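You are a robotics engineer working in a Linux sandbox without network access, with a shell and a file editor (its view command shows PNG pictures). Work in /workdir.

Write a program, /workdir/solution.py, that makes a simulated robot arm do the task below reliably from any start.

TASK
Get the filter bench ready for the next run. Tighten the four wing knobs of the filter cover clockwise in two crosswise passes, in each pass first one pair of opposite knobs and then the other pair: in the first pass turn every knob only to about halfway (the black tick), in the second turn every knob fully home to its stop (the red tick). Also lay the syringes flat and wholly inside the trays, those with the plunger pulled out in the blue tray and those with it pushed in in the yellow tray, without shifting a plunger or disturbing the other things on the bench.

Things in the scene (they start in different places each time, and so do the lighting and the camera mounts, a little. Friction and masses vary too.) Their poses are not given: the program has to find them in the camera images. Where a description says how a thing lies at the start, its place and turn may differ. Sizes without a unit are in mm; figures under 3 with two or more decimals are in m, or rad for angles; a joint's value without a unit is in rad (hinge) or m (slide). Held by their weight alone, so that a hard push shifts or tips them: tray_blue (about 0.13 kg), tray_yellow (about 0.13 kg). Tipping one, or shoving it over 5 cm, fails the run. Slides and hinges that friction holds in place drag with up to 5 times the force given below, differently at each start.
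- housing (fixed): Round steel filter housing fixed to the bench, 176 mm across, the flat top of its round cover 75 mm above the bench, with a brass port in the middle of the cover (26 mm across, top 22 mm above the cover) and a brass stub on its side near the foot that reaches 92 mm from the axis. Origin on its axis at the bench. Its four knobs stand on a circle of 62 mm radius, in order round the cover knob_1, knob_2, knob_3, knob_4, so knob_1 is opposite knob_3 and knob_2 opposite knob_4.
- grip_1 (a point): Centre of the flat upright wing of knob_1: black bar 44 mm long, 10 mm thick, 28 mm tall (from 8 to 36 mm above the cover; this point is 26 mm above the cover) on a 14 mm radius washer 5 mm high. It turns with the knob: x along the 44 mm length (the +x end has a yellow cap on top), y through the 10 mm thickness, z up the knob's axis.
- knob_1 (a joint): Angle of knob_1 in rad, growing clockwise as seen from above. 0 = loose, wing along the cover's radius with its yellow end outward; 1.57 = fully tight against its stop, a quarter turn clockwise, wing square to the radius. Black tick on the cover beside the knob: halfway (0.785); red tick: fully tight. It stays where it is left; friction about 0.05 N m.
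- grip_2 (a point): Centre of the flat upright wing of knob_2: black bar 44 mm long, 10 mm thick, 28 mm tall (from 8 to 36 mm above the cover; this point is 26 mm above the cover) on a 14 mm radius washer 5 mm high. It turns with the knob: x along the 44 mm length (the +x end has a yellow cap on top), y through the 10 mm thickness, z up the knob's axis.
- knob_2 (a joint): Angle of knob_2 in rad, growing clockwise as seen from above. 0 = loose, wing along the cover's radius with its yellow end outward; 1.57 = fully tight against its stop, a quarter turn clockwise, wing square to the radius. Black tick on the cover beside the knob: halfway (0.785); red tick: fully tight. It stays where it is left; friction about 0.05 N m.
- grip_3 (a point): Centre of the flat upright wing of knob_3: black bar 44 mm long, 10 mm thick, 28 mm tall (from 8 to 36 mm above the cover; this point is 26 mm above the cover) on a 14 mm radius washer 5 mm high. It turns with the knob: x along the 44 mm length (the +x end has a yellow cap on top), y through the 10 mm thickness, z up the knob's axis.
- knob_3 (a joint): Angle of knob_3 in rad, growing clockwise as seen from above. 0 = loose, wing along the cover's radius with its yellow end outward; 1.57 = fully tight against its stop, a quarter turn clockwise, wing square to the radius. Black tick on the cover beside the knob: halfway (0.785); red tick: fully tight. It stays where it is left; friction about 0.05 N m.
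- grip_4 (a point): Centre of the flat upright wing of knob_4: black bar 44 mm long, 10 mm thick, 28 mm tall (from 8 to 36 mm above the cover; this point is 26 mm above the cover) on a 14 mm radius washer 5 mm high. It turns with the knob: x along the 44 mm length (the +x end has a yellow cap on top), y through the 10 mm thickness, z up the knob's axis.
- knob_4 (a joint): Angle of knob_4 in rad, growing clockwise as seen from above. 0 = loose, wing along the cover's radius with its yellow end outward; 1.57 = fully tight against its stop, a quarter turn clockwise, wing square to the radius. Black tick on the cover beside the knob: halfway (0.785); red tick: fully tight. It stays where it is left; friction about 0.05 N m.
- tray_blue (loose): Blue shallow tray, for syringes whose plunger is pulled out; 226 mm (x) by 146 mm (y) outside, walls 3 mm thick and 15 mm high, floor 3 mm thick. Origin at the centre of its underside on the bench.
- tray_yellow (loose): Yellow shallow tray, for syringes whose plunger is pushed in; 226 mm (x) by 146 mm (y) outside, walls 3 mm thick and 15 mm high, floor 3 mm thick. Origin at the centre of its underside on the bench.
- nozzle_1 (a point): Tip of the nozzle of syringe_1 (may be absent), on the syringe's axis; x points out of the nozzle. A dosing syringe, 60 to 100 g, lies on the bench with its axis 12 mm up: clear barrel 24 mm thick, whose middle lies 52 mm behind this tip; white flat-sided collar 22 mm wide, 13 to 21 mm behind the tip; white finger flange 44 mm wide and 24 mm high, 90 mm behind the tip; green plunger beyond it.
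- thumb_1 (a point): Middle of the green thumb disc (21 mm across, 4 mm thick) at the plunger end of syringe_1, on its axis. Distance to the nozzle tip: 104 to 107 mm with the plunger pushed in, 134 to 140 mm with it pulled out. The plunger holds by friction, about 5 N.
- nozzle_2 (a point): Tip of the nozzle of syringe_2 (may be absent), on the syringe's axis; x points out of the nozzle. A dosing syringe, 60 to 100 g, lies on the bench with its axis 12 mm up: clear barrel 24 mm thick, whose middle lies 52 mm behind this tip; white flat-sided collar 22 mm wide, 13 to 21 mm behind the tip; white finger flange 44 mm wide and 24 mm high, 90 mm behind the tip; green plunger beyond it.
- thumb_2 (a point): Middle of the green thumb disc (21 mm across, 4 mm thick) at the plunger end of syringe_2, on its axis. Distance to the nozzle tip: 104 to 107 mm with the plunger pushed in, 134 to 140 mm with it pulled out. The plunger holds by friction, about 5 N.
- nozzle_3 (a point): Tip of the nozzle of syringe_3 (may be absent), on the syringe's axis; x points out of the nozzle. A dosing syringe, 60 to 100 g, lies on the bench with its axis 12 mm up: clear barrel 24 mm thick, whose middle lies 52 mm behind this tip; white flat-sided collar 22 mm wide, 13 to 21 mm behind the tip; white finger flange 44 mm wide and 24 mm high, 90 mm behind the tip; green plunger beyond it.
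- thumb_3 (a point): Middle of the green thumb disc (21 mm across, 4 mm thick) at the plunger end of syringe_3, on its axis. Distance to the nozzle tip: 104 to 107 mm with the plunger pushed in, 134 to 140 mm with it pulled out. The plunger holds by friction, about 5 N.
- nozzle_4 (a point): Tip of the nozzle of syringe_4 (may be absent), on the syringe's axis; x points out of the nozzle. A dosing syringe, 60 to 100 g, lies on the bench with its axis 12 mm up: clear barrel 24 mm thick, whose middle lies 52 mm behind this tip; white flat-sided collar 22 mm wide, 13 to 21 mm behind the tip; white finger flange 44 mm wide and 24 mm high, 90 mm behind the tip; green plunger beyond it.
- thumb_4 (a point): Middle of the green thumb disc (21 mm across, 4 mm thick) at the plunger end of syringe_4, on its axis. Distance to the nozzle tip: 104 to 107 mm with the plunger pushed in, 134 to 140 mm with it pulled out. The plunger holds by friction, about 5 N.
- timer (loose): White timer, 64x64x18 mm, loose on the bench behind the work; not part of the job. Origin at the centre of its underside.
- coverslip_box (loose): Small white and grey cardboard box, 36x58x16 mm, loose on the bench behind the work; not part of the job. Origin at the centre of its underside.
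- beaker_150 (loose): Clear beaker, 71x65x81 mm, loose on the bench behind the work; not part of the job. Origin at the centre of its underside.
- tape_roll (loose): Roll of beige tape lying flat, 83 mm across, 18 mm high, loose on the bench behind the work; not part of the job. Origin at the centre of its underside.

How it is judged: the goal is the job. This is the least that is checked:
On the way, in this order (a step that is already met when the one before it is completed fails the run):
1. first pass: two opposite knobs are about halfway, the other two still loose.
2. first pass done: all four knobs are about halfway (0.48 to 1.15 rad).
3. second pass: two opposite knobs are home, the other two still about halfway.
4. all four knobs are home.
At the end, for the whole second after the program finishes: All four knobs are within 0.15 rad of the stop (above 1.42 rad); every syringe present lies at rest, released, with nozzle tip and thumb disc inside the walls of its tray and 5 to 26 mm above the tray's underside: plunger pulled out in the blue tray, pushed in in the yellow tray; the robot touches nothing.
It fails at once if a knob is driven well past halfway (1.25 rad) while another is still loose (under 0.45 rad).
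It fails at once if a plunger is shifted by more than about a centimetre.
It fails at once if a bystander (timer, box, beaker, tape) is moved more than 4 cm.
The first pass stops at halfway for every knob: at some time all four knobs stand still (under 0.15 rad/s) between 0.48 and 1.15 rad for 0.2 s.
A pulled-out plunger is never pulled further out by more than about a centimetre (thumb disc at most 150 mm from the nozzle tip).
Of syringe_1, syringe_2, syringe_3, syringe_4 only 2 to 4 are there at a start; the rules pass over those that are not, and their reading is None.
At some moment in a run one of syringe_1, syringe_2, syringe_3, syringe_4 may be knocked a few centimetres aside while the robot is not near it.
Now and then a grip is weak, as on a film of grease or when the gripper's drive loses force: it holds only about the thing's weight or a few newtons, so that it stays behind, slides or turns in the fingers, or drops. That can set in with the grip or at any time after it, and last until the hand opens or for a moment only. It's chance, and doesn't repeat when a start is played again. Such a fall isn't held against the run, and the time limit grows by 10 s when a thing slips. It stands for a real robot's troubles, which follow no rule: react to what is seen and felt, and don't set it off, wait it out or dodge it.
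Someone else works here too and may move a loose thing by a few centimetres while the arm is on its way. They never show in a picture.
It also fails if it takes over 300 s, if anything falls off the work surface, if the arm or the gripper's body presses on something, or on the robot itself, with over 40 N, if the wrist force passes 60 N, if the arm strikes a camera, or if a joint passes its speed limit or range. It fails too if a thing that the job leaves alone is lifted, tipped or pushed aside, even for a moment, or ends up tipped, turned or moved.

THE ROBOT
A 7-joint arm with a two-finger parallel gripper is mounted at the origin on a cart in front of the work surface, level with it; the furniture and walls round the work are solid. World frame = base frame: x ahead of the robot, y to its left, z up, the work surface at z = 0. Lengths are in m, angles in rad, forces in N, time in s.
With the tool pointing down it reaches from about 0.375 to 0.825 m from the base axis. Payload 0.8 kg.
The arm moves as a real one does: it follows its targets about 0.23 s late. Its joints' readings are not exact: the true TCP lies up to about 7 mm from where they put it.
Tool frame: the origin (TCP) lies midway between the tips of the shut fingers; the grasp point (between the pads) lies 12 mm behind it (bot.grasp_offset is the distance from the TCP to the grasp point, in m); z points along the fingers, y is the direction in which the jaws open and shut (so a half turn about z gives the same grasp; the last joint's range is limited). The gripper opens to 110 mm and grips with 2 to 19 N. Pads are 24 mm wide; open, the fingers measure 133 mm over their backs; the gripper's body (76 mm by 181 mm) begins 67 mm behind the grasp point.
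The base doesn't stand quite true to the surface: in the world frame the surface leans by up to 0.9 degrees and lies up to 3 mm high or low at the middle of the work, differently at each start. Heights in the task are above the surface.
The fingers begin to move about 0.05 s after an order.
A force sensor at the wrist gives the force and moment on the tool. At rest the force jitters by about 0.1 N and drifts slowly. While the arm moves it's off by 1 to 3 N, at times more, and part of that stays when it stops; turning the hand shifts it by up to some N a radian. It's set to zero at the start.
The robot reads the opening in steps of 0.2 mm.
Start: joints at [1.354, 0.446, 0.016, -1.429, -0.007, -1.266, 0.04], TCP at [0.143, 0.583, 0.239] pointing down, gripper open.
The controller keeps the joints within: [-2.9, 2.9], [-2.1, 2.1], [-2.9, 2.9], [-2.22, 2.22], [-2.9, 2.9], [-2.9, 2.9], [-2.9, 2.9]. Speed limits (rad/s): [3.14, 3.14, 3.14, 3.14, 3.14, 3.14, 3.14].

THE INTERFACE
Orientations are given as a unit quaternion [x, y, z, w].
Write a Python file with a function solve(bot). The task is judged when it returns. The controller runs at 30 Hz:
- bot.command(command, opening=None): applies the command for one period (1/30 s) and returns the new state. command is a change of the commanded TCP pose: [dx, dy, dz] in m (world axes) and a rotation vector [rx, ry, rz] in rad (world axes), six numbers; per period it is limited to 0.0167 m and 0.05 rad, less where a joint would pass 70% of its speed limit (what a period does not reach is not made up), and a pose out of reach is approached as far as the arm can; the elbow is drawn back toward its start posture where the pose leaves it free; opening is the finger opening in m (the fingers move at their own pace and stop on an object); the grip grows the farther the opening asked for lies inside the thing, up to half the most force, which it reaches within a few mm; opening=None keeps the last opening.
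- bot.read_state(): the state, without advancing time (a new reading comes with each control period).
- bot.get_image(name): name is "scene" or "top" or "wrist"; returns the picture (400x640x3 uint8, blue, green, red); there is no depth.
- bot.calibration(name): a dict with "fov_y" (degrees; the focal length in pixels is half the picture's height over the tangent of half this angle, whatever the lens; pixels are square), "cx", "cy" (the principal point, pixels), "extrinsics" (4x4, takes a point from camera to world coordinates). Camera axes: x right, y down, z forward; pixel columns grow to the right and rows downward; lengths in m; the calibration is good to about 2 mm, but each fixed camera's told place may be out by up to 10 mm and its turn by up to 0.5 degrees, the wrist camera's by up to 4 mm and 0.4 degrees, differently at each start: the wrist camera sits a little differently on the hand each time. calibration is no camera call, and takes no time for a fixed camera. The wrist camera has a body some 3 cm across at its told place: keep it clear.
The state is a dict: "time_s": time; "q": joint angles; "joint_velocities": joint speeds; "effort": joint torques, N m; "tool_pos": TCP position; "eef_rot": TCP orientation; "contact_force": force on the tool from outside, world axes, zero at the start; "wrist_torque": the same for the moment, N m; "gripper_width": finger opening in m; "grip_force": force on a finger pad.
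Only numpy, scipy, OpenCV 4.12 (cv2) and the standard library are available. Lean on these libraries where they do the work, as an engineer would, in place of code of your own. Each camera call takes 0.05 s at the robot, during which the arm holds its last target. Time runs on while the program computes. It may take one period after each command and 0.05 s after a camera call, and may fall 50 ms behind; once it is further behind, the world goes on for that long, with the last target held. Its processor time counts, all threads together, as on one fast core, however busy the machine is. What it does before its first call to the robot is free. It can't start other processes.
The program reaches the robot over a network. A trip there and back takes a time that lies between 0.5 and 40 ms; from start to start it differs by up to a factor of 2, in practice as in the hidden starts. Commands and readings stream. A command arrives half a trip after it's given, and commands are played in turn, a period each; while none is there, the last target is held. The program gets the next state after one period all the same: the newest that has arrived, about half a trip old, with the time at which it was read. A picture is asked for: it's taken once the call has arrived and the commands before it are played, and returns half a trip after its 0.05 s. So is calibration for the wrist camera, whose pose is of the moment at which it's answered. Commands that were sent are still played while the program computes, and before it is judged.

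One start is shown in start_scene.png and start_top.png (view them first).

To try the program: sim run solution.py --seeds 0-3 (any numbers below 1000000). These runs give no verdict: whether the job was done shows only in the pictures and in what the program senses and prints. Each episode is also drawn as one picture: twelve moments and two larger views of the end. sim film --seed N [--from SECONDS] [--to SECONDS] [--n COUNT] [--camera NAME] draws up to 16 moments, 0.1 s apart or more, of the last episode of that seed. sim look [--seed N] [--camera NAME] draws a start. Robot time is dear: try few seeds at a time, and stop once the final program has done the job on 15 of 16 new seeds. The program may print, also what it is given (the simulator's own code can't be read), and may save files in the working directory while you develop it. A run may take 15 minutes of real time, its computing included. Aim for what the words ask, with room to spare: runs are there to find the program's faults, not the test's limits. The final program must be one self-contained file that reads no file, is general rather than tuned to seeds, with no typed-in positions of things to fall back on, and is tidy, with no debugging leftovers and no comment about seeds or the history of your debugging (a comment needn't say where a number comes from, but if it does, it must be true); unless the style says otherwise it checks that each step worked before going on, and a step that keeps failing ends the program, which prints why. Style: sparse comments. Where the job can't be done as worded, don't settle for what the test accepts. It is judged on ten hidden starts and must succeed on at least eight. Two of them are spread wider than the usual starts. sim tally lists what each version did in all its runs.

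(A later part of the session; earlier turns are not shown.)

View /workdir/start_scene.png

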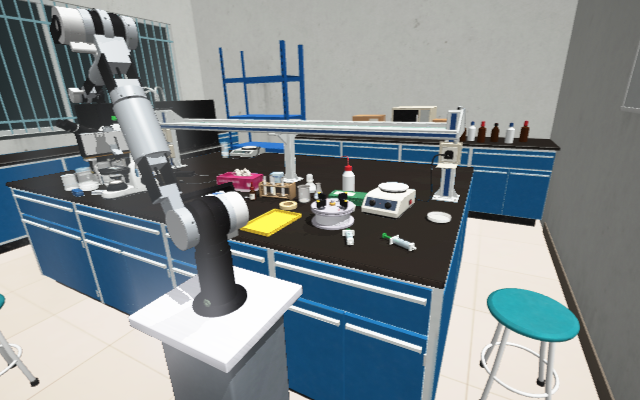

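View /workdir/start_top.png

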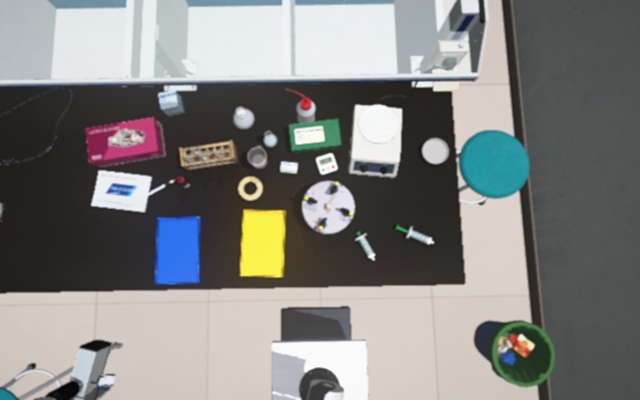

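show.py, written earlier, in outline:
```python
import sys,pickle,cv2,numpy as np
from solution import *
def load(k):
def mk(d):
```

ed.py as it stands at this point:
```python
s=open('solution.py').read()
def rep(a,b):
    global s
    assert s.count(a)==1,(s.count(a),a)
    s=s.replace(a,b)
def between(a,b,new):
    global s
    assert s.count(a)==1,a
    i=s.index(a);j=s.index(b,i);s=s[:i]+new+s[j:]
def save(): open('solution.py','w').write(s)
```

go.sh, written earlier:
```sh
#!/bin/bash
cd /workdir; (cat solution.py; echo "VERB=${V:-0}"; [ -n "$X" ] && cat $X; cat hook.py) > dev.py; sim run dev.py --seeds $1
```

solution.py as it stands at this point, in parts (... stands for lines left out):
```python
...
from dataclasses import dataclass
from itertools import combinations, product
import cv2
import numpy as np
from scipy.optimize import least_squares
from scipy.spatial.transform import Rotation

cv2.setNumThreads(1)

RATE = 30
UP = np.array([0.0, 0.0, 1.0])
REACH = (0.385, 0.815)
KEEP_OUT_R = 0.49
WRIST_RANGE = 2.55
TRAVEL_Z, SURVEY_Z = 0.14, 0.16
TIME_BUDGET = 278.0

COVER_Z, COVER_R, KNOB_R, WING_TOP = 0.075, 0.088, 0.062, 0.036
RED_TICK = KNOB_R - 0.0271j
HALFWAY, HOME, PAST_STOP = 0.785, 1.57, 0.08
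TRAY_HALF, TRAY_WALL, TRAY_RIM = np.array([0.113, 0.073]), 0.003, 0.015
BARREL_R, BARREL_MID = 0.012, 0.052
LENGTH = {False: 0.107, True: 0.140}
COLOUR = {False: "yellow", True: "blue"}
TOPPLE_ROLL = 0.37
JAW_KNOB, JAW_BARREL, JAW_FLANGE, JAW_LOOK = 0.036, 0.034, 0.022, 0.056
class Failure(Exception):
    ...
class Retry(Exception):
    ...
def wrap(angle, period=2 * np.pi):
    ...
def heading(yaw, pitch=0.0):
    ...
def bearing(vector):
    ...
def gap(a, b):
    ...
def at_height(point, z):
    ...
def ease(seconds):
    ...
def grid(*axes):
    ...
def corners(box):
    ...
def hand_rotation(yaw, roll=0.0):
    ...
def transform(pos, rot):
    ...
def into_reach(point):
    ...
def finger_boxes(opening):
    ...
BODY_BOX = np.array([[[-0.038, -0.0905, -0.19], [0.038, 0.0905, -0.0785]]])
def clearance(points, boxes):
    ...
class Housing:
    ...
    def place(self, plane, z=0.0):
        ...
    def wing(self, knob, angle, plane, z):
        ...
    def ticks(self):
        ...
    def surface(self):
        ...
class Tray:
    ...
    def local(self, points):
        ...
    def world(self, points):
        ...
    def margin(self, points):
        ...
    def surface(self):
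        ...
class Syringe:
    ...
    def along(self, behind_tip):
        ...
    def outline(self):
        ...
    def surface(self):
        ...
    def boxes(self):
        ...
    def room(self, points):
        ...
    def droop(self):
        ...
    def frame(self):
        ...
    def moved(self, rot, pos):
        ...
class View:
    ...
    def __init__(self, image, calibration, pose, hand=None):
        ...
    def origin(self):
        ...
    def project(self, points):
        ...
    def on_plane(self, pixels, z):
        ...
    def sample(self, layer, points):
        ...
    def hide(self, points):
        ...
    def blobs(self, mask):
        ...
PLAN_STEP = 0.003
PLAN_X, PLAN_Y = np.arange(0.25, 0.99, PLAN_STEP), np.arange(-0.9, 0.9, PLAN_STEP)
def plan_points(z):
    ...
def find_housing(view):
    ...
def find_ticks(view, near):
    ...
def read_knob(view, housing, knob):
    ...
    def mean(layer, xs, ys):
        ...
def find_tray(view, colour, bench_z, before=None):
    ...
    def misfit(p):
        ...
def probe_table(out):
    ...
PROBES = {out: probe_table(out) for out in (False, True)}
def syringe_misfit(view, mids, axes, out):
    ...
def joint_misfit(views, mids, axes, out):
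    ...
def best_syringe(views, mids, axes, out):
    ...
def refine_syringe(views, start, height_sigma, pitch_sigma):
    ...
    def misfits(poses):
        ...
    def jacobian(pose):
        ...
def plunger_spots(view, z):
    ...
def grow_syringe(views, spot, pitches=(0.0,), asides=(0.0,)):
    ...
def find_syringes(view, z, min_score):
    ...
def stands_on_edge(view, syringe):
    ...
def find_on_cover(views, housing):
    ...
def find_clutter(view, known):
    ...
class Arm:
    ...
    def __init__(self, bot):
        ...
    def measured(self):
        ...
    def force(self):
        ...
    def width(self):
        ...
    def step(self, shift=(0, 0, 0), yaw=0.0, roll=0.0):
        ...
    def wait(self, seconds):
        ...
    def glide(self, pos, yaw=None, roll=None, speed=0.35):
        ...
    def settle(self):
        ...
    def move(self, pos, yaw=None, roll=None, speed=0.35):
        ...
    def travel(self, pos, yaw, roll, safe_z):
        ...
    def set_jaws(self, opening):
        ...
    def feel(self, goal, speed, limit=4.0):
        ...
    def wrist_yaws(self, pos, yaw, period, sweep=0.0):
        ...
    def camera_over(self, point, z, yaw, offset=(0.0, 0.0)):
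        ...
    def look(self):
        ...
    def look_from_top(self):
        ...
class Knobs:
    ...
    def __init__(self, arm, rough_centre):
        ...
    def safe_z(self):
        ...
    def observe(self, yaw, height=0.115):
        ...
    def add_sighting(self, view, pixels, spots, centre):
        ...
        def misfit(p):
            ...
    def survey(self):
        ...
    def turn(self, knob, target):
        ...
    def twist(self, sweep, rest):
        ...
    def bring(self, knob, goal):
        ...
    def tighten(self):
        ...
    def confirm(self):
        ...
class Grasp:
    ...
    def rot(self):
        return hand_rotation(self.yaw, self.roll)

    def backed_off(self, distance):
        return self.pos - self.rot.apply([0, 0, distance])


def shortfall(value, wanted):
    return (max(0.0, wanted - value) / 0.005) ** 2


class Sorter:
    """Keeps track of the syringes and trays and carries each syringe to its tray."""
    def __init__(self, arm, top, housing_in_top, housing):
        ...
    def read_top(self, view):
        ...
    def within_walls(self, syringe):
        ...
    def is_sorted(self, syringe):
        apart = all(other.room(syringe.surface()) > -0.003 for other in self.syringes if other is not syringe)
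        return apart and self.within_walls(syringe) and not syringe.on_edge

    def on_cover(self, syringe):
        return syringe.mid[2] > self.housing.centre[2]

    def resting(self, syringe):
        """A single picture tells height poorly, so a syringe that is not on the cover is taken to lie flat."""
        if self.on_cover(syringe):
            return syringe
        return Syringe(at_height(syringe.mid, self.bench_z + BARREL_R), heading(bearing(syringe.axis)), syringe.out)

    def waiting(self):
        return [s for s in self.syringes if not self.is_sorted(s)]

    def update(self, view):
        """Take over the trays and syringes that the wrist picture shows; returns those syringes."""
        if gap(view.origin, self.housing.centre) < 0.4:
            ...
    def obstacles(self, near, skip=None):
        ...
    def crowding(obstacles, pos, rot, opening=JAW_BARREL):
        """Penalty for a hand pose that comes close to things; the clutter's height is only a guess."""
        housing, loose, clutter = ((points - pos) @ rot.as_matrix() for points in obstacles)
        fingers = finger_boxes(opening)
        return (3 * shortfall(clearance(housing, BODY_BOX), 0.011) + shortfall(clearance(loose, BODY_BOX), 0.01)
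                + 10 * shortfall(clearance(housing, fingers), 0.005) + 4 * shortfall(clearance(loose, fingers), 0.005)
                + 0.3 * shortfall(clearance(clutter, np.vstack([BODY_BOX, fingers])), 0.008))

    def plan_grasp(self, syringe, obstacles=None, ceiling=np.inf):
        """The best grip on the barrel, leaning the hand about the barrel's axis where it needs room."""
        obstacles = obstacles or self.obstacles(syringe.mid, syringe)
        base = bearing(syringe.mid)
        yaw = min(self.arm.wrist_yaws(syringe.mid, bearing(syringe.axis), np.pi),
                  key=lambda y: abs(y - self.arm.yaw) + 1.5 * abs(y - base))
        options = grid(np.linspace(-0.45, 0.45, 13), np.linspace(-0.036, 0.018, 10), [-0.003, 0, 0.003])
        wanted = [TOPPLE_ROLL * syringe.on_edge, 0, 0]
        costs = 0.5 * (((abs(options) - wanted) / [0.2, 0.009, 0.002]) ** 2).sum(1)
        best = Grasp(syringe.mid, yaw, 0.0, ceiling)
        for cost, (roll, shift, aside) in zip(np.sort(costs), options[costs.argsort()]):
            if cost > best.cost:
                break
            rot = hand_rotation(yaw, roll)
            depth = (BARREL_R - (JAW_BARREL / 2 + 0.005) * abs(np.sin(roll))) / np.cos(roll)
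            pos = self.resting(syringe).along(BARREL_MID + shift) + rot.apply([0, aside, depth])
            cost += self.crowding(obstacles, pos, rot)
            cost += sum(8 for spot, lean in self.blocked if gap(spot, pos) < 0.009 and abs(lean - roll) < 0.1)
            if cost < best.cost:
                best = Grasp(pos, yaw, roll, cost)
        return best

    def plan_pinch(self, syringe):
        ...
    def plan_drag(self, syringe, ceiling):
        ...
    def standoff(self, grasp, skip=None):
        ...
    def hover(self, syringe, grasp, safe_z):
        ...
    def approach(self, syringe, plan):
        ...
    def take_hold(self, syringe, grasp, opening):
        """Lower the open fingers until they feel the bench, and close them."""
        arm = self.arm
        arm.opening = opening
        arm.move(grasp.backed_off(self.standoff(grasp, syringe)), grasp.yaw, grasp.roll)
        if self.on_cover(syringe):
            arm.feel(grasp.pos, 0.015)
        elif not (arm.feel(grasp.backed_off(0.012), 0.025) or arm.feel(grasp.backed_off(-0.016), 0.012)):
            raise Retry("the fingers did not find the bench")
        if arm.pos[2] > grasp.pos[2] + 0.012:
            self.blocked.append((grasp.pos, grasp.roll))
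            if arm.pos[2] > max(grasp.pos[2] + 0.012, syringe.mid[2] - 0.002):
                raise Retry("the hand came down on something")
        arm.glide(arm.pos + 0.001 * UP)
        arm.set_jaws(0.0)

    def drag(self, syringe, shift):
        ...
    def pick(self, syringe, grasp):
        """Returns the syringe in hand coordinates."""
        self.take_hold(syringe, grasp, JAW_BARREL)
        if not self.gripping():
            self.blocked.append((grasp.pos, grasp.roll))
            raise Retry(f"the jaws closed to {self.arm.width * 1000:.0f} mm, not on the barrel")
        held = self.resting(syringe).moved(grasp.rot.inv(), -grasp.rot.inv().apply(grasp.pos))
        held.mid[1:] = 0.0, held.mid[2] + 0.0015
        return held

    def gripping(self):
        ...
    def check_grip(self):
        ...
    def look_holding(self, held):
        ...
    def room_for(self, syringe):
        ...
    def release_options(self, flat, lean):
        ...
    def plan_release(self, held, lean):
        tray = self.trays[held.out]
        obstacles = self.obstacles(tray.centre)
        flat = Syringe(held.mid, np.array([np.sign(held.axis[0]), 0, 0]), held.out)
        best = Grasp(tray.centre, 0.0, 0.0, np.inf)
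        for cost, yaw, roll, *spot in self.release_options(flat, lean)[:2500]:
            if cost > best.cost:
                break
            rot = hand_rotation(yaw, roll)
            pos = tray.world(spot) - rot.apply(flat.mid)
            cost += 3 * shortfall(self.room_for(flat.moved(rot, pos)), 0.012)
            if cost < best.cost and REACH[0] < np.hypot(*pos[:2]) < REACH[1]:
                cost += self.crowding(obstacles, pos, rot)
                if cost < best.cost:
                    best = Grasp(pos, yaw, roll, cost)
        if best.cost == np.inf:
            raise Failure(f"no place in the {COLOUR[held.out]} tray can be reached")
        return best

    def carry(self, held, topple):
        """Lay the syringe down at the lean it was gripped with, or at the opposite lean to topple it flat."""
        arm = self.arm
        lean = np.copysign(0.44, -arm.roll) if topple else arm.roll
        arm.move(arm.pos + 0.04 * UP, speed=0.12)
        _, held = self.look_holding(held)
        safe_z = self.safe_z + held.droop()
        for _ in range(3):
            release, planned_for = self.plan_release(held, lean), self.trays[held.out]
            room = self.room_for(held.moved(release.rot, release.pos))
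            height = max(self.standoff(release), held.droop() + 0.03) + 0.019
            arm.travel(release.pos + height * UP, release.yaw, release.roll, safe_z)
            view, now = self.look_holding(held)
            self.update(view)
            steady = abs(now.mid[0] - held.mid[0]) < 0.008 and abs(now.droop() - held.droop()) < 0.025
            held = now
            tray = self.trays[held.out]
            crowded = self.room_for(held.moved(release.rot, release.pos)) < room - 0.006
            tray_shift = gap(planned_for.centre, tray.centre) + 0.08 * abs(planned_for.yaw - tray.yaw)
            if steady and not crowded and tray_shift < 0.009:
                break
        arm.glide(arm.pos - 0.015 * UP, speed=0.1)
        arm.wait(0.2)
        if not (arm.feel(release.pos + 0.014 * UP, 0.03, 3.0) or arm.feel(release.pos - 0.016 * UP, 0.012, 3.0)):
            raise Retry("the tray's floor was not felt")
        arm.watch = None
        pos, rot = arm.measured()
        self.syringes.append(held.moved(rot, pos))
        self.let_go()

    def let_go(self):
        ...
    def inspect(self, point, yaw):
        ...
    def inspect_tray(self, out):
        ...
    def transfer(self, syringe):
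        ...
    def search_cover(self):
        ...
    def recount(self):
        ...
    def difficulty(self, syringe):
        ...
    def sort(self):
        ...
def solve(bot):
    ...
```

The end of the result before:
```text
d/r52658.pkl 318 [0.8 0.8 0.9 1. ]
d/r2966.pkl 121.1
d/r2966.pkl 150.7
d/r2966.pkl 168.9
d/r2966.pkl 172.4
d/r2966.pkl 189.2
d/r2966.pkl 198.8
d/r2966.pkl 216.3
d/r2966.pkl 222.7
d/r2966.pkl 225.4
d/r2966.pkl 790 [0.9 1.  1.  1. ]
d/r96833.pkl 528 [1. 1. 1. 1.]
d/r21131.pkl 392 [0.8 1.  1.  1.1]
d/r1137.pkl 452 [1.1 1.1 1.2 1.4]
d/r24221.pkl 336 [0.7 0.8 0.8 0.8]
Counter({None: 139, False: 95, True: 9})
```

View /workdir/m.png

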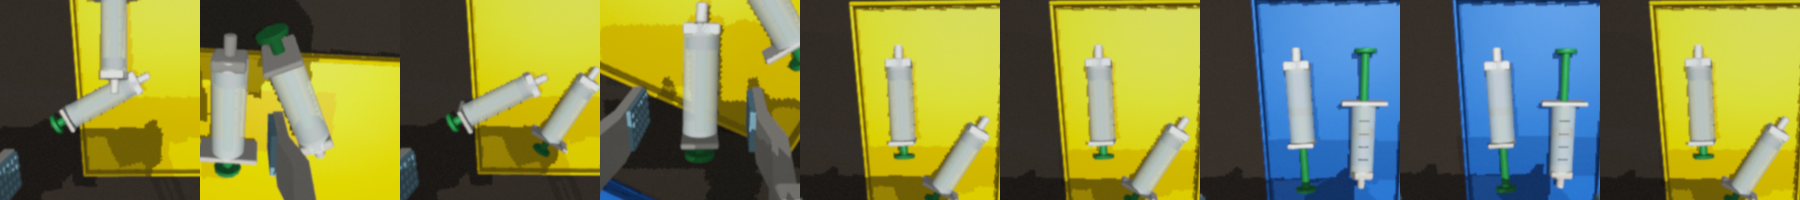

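```bash
cd /workdir; cat > x_edge.py <<'E'
def EXTRA(wrapm,pr,rec,box):
    Knobs.tighten=lambda s:None;Knobs.confirm=lambda s:None
    so=Sorter.sort
    def sort(s):
        a=s.arm
        for y in list(s.syringes):
            g=s.approach(y,s.plan_grasp);y.on_edge=True;g=s.plan_grasp(y);y.on_edge=False;s.hover(y,g,0.);s.pick(y,g)
            a.move(at_height(a.pos,s.bench_z+.05));a.move(a.pos,None,-np.sign(a.roll)*.88);a.feel(at_height(a.pos,s.bench_z+.03),.02)
            a.set_jaws(.05);a.wait(.5);a.glide(a.pos-a.rot.apply([0,0,.04]));a.glide(at_height(a.pos,.15));s.inspect(y.mid,a.yaw);pr('INJECT edge',y.on_edge)
        so(s)
    Sorter.sort=sort
E
V=1 X=x_edge.py ./go.sh 40 | tee o.txt; python3 show.py $(awk '/ rec /{print $2}' o.txt) 15 300
```

View /workdir/m.png

```text
seed 40: stopped at 22.03 s: the force at the wrist passed 60 N (22.03 s, 0.11 s of it while the program computed)
  peaks (forces smoothed over 0.04 s; joint_speed as a share of its limit): {'wrist_N': 66.42, 'joint_speed': 0.66}; upsets: ['syringe_3 knocked at 21.8 s']
  printed:
    10.5 cal [ 0.0021 -0.0011 -0.0003  0.0052  0.0007 -0.0007] [ 0.5272 -0.0116  0.0772] [0.085  0.0863 0.1467 0.1619]
    10.5 top [(1, 0.99, [0.392, -0.251]), (0, 0.98, [0.513, -0.382])]
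    14.4 grasp 1 [ 0.3949 -0.2508  0.0022] yaw 0.68 roll -0.00 cost 0.0
    18.6   picked dz 0.0173 w 0.0237
seed 40 drawn, picture: /workdir/pics/film_17_40.png
1 run
Traceback (most recent call last):
  File "/workdir/show.py", line 10, in <module>
    r=load(sys.argv[1]);t0,t1=map(float,sys.argv[2:4]);ims=[]
  File "/workdir/show.py", line 4, in load
    r=pickle.load(open(f'd/r{k}.pkl','rb'))
                  ~~~~^^^^^^^^^^^^^^^^^^^^
FileNotFoundError: [Errno 2] No such file or directory: 'd/r15.pkl'
```

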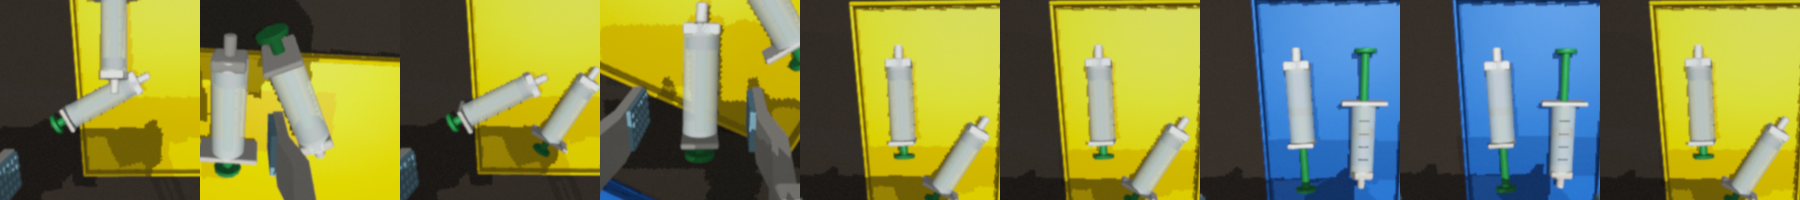

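```bash
cd /workdir; sim film --seed 40 --from 17.5 --to 22.0 --n 6 --camera scene;sim film --seed 40 --from 15 --to 22.0 --n 12 --camera wrist
```

View /workdir/pics/part_2_40.png

View /workdir/pics/part_3_40.png

```text
picture: /workdir/pics/part_2_40.png
picture: /workdir/pics/part_3_40.png
```

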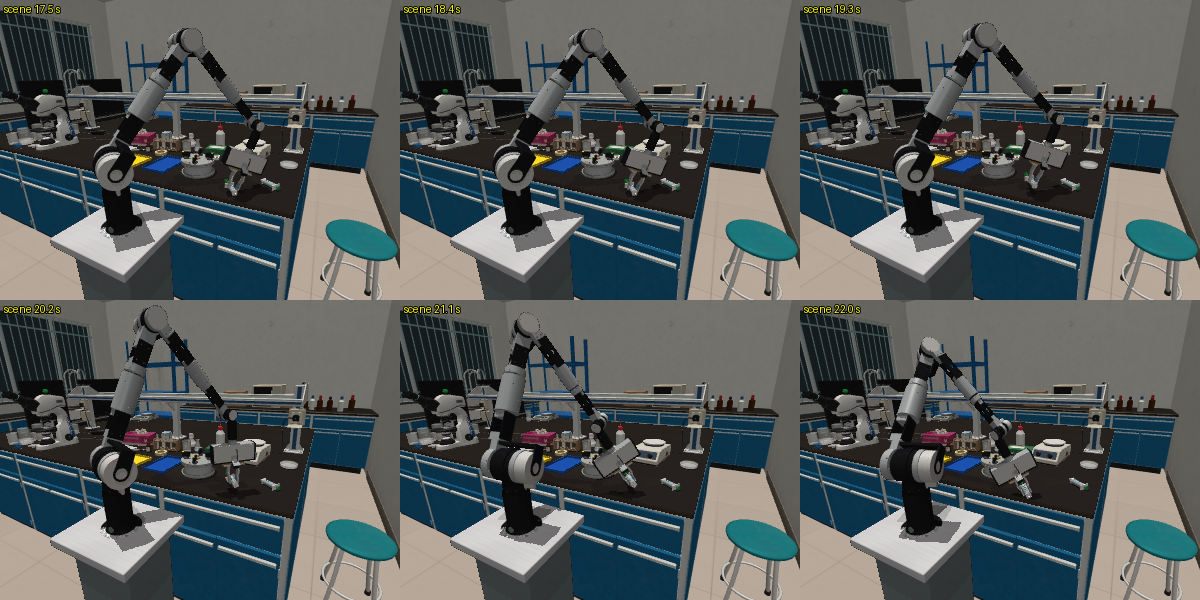

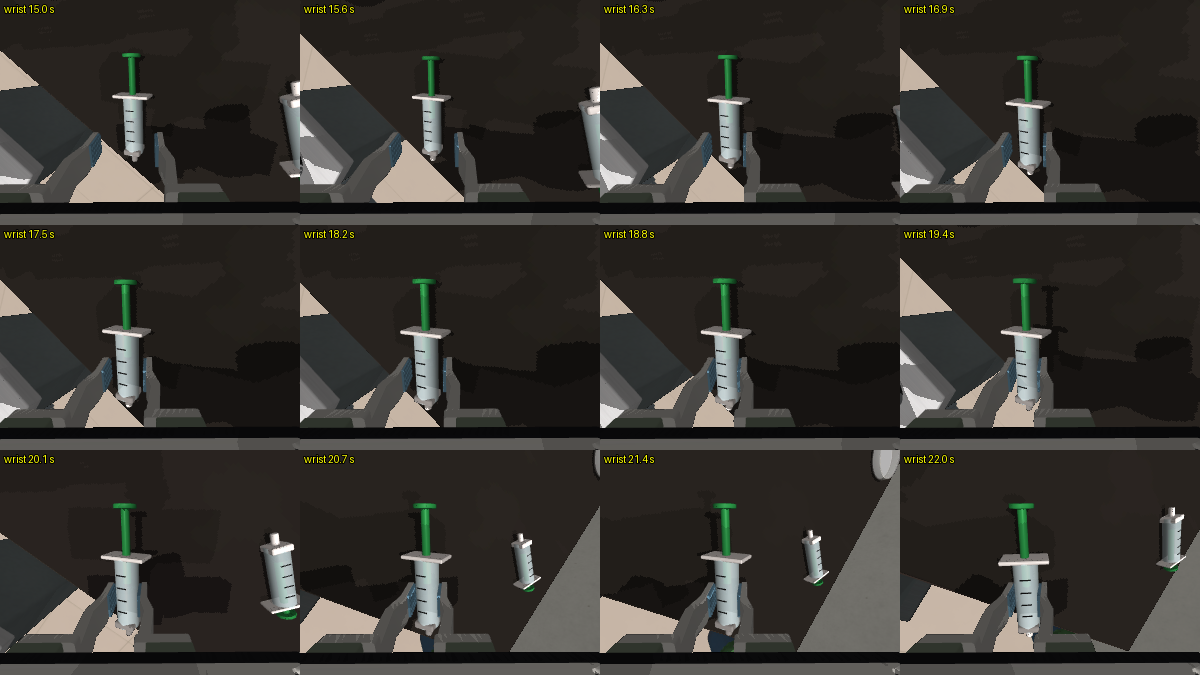

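```bash
cd /workdir; cat > t6.py <<'E'
from show import *
import glob
L=np.vstack([np.array(pickle.load(open(f,'rb'))['log']) for f in glob.glob('d/r*.pkl')])
still=np.all(abs(L[:,1:6]-np.roll(L[:,1:6],10,0))<1e-9,1);L=L[still]
z=Rotation.from_euler('ZX',np.c_[L[:,4],np.pi+L[:,5]]).apply([0,0,1]);q4=L[:,20]
def D(p): return np.linalg.norm(L[:,6:9]-p[0]*z-[0,0,p[1]],axis=1)
def g(p,q): return np.sqrt(p[2]**2+p[3]**2+2*p[2]*p[3]*np.cos(q))
r=least_squares(lambda p:D(p)-g(p,q4),[.3,.2,.5,.4],loss='soft_l1',f_scale=.001);p=r.x;print(p,r.fun.std(),q4.min(),q4.max(),g(p,np.array([-2.22,-2.12,-.5,-.3,0])))
for rr in(.375,.825):
  print([round(float(np.hypot(rr,zz+p[0]-p[1])),3) for zz in(0,.1,.2)])
print(L[:,17:].min(0),L[:,17:].max(0))
E
python3 t6.py
```

```text
[0.28139703 0.20199585 0.44582027 0.44582168] 0.007988489480174487 -2.0419213814077506 -0.9251281302022845 [0.39647886 0.43589886 0.86392296 0.88162977 0.89164195]
[0.383, 0.416, 0.468]
[0.829, 0.844, 0.871]
[-0.70315546  0.21827664 -0.4249275  -2.04192138 -0.24703061 -1.37692017
 -1.60268049] [ 1.23448456  0.92735948  0.38390324 -0.92512813  0.71016629 -0.50242432
  2.20644479]
```

```bash
cd /workdir; sed -i 's/np.cos(q))/np.cos(q+p[4]))/; s/\[.3,.2,.5,.4\]/[.3,.2,.5,.4,0]/' t6.py; cat >> t6.py <<'E'
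x=Rotation.from_euler('ZX',np.c_[L[:,4],np.pi+L[:,5]]).apply([1,0,0])
i=np.argsort(-abs(r.fun))[:400:40];print(np.c_[r.fun,L[:,5],L[:,6:9],L[:,17:]][i].round(3))
i=np.argsort(q4)[:200:20];print(np.c_[r.fun,D(p),L[:,5],L[:,6:9],q4][i].round(3))
E
python3 t6.py
```

```text
[ 0.28046112  0.20712819  0.5489926   0.37124572 -0.10926693] 0.007772656587119602 -2.0419213814077506 -0.9251281302022845 [0.3985583  0.43564773 0.87948517 0.90176171 0.91891656]
[0.382, 0.413, 0.464]
[0.828, 0.843, 0.869]
[-0.70315546  0.21827664 -0.4249275  -2.04192138 -0.24703061 -1.37692017
 -1.60268049] [ 1.23448456  0.92735948  0.38390324 -0.92512813  0.71016629 -0.50242432
  2.20644479]
[[ 0.025 -0.     0.526  0.072  0.146 -0.066  0.364  0.308 -1.804 -0.131
  -0.99   0.968]
 [ 0.02  -0.     0.524  0.074  0.145 -0.004  0.369  0.236 -1.795 -0.103
  -0.989  0.934]
 [ 0.019 -0.     0.143  0.582  0.239  1.163  0.415  0.288 -1.48  -0.121
  -1.263  0.134]
 [ 0.018  0.     0.143  0.582  0.238  1.168  0.416  0.28  -1.478 -0.118
  -1.263  0.131]
 [ 0.018 -0.     0.51   0.228  0.158  0.295  0.41   0.217 -1.696 -0.101
  -1.046  0.549]
 [ 0.017  0.     0.143  0.582  0.239  1.182  0.417  0.26  -1.474 -0.11
  -1.263  0.124]
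 [ 0.017  0.     0.143  0.583  0.239  1.19   0.419  0.249 -1.472 -0.106
  -1.263  0.12 ]
 [ 0.016 -0.     0.504  0.24   0.158  0.344  0.412  0.185 -1.692 -0.086
  -1.044  0.483]
 [ 0.015  0.     0.548 -0.014  0.125 -0.123  0.433  0.178 -1.752 -0.09
  -0.964 -0.558]
 [ 0.015 -0.     0.504  0.24   0.158  0.357  0.413  0.168 -1.689 -0.079
  -1.044  0.476]]
[[-4.000e-03  4.600e-01  0.000e+00  4.070e-01 -2.010e-01  4.000e-03
  -2.042e+00]
 [ 3.000e-03  4.730e-01  0.000e+00  4.070e-01 -2.000e-01  6.000e-02
  -2.027e+00]
 [ 3.000e-03  4.730e-01  0.000e+00  4.070e-01 -2.000e-01  6.000e-02
  -2.027e+00]
 [-8.000e-03  4.680e-01 -0.000e+00  3.460e-01 -2.860e-01  5.800e-02
  -2.012e+00]
 [-2.000e-03  4.750e-01  0.000e+00  4.130e-01 -2.200e-01  8.000e-03
  -2.007e+00]
 [ 8.000e-03  4.860e-01  0.000e+00  4.340e-01 -1.740e-01  6.000e-02
  -2.003e+00]
 [ 1.200e-02  4.910e-01 -0.000e+00  4.330e-01  1.910e-01  6.000e-02
  -2.000e+00]
 [ 3.000e-03  4.830e-01  0.000e+00  4.360e-01 -1.750e-01  4.100e-02
  -1.998e+00]
 [ 7.000e-03  4.880e-01 -0.000e+00  4.300e-01  1.900e-01  5.700e-02
  -1.997e+00]
 [-3.000e-03  4.790e-01  0.000e+00  4.380e-01 -1.760e-01  8.000e-03
  -1.996e+00]]
```

```bash
cd /workdir; python3 - <<'E'
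from ed import *
rep("REACH = (0.385, 0.815)\n","REACH = (0.39, 0.815)\nWRIST_BACK = 0.33\n")
rep('''        """Penalty for a hand pose that comes close to things; the clutter's height is only a guess."""
''','''        """Penalty for a hand pose near things or near the limits of reach; the clutter's height is only a guess."""
        wrist = np.hypot(*(pos - rot.apply(WRIST_BACK * UP))[:2])
''')
rep('''np.vstack([BODY_BOX, fingers])), 0.008))''','''np.vstack([BODY_BOX, fingers])), 0.008)
                + shortfall(wrist, REACH[0]) + shortfall(REACH[1], wrist))''')
rep("if cost < best.cost and REACH[0] < np.hypot(*pos[:2]) < REACH[1]:","if cost < best.cost:")
rep('''        if best.cost == np.inf:
            raise Failure(f"no place in the {COLOUR[held.out]} tray can be reached")
''','')
between("    def resting","    def waiting","")
rep('''            depth = (BARREL_R - (JAW_BARREL / 2 + 0.005) * abs(np.sin(roll))) / np.cos(roll)
            pos = self.resting(syringe).along(BARREL_MID + shift) + rot.apply([0, aside, depth])
''','''            centre = syringe.along(BARREL_MID + shift)
            raised = 0.0 if self.on_cover(syringe) else centre[2] - self.bench_z - BARREL_R
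            pos = centre + rot.apply([0, aside, grip_depth(roll) + raised / np.cos(roll)])
''')
rep('''def shortfall(''','''def grip_depth(roll):
    """How far the fingertips get past a lying barrel's axis before the lower one meets the bench."""
    return (BARREL_R - (JAW_BARREL / 2 + 0.005) * abs(np.sin(roll))) / np.cos(roll)


def shortfall(''')
rep('''        held = self.resting(syringe).moved(grasp.rot.inv(), -grasp.rot.inv().apply(grasp.pos))
        held.mid[1:] = 0.0, held.mid[2] + 0.0015
''','''        held = syringe.moved(grasp.rot.inv(), -grasp.rot.inv().apply(grasp.pos))
        held.mid[1:] = 0.0, 0.0015 - grip_depth(grasp.roll)
''')
rep('''        if arm.pos[2] > grasp.pos[2] + 0.012:
            self.blocked.append((grasp.pos, grasp.roll))
            if arm.pos[2] > max(grasp.pos[2] + 0.012, syringe.mid[2] - 0.002):
                raise Retry("the hand came down on something")
''','''        if arm.pos[2] > grasp.pos[2] + 0.012:
            self.blocked.append((grasp.pos, grasp.roll))
        if arm.pos[2] > grasp.pos[2] + 0.019:
            raise Retry("the hand came down on something")
''')
rep("grasp.backed_off(-0.016)","grasp.backed_off(-0.02)")
rep("release.pos - 0.016 * UP","release.pos - 0.02 * UP")
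rep('''        lean = np.copysign(0.44, -arm.roll) if topple else arm.roll
''','''        lean = np.copysign(0.44, -arm.roll) if topple else arm.roll
''')
save()
E
sed -i 's/for y in list(s.syringes):/for y in [y for y in s.syringes if y.out]:/' x_edge.py
V=1 X=x_edge.py ./go.sh 5 | tee o.txt; python3 show.py $(awk '/ rec /{print $2}' o.txt) 15 300
```

View /workdir/m.png

```text
seed 5: ran (77.0 s, 0.33 s of it while the program computed)
  peaks (forces smoothed over 0.04 s; joint_speed as a share of its limit): {'wrist_N': 12.49, 'joint_speed': 0.42}; upsets: ['syringe_4 knocked at 66.7 s']
  printed:
    10.5 cal [-0.0016  0.0017  0.0005  0.0013 -0.0021 -0.0008] [0.6009 0.0067 0.0754] [0.022  0.0439 0.0896 0.1512]
    10.5 top [(1, 0.99, [0.522, -0.325]), (0, 0.99, [0.513, -0.153])]
    13.7 grasp 1 [ 0.5276 -0.3291  0.0004] yaw -0.38 roll -0.00 cost 0.0
    18.4   picked dz 0.0090 w 0.0237
    27.5 INJECT edge False
    29.7 grasp 1 [ 0.5289 -0.3259  0.0004] yaw -0.59 roll -0.00 cost 0.0
    33.5   picked dz 0.0001 w 0.0237
    34.5   held [ -0.2   0.  -10.5] [-1.  0.  0.] 0.92
    34.5   release [0.5028 0.2511 0.0049] yaw -0.08 roll -0.00 cost 0.0
    39.9   held [ -0.3   0.  -10.5] [-1. -0.  0.] 0.92
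    49.0 grasp 0 [ 0.5133 -0.1526  0.0037] yaw 0.00 roll 0.15 cost 0.3
    52.9   picked dz 0.0016 w 0.0240
    53.9   held [ 0.1  0.  -7.3] [ 1.   -0.01  0.01] 0.88
    53.9   release [0.4908 0.5142 0.0082] yaw -0.07 roll 0.15 cost 0.0
    59.0   held [ 0.1  0.  -7.3] [ 1.   -0.01  0.02] 0.87
    59.0   release [0.4897 0.5058 0.0082] yaw -0.04 roll 0.15 cost 0.0
    61.0   held [-0.2  0.  -7.3] [ 1.   -0.02  0.02] 0.87
    68.9 top [(0, 0.99, [0.51, 0.478]), (1, 0.9, [0.506, 0.254])]
    74.8 done: four knobs home, 2 syringes in their trays
    rec 6385
seed 5 drawn, picture: /workdir/pics/film_18_5.png
1 run
```

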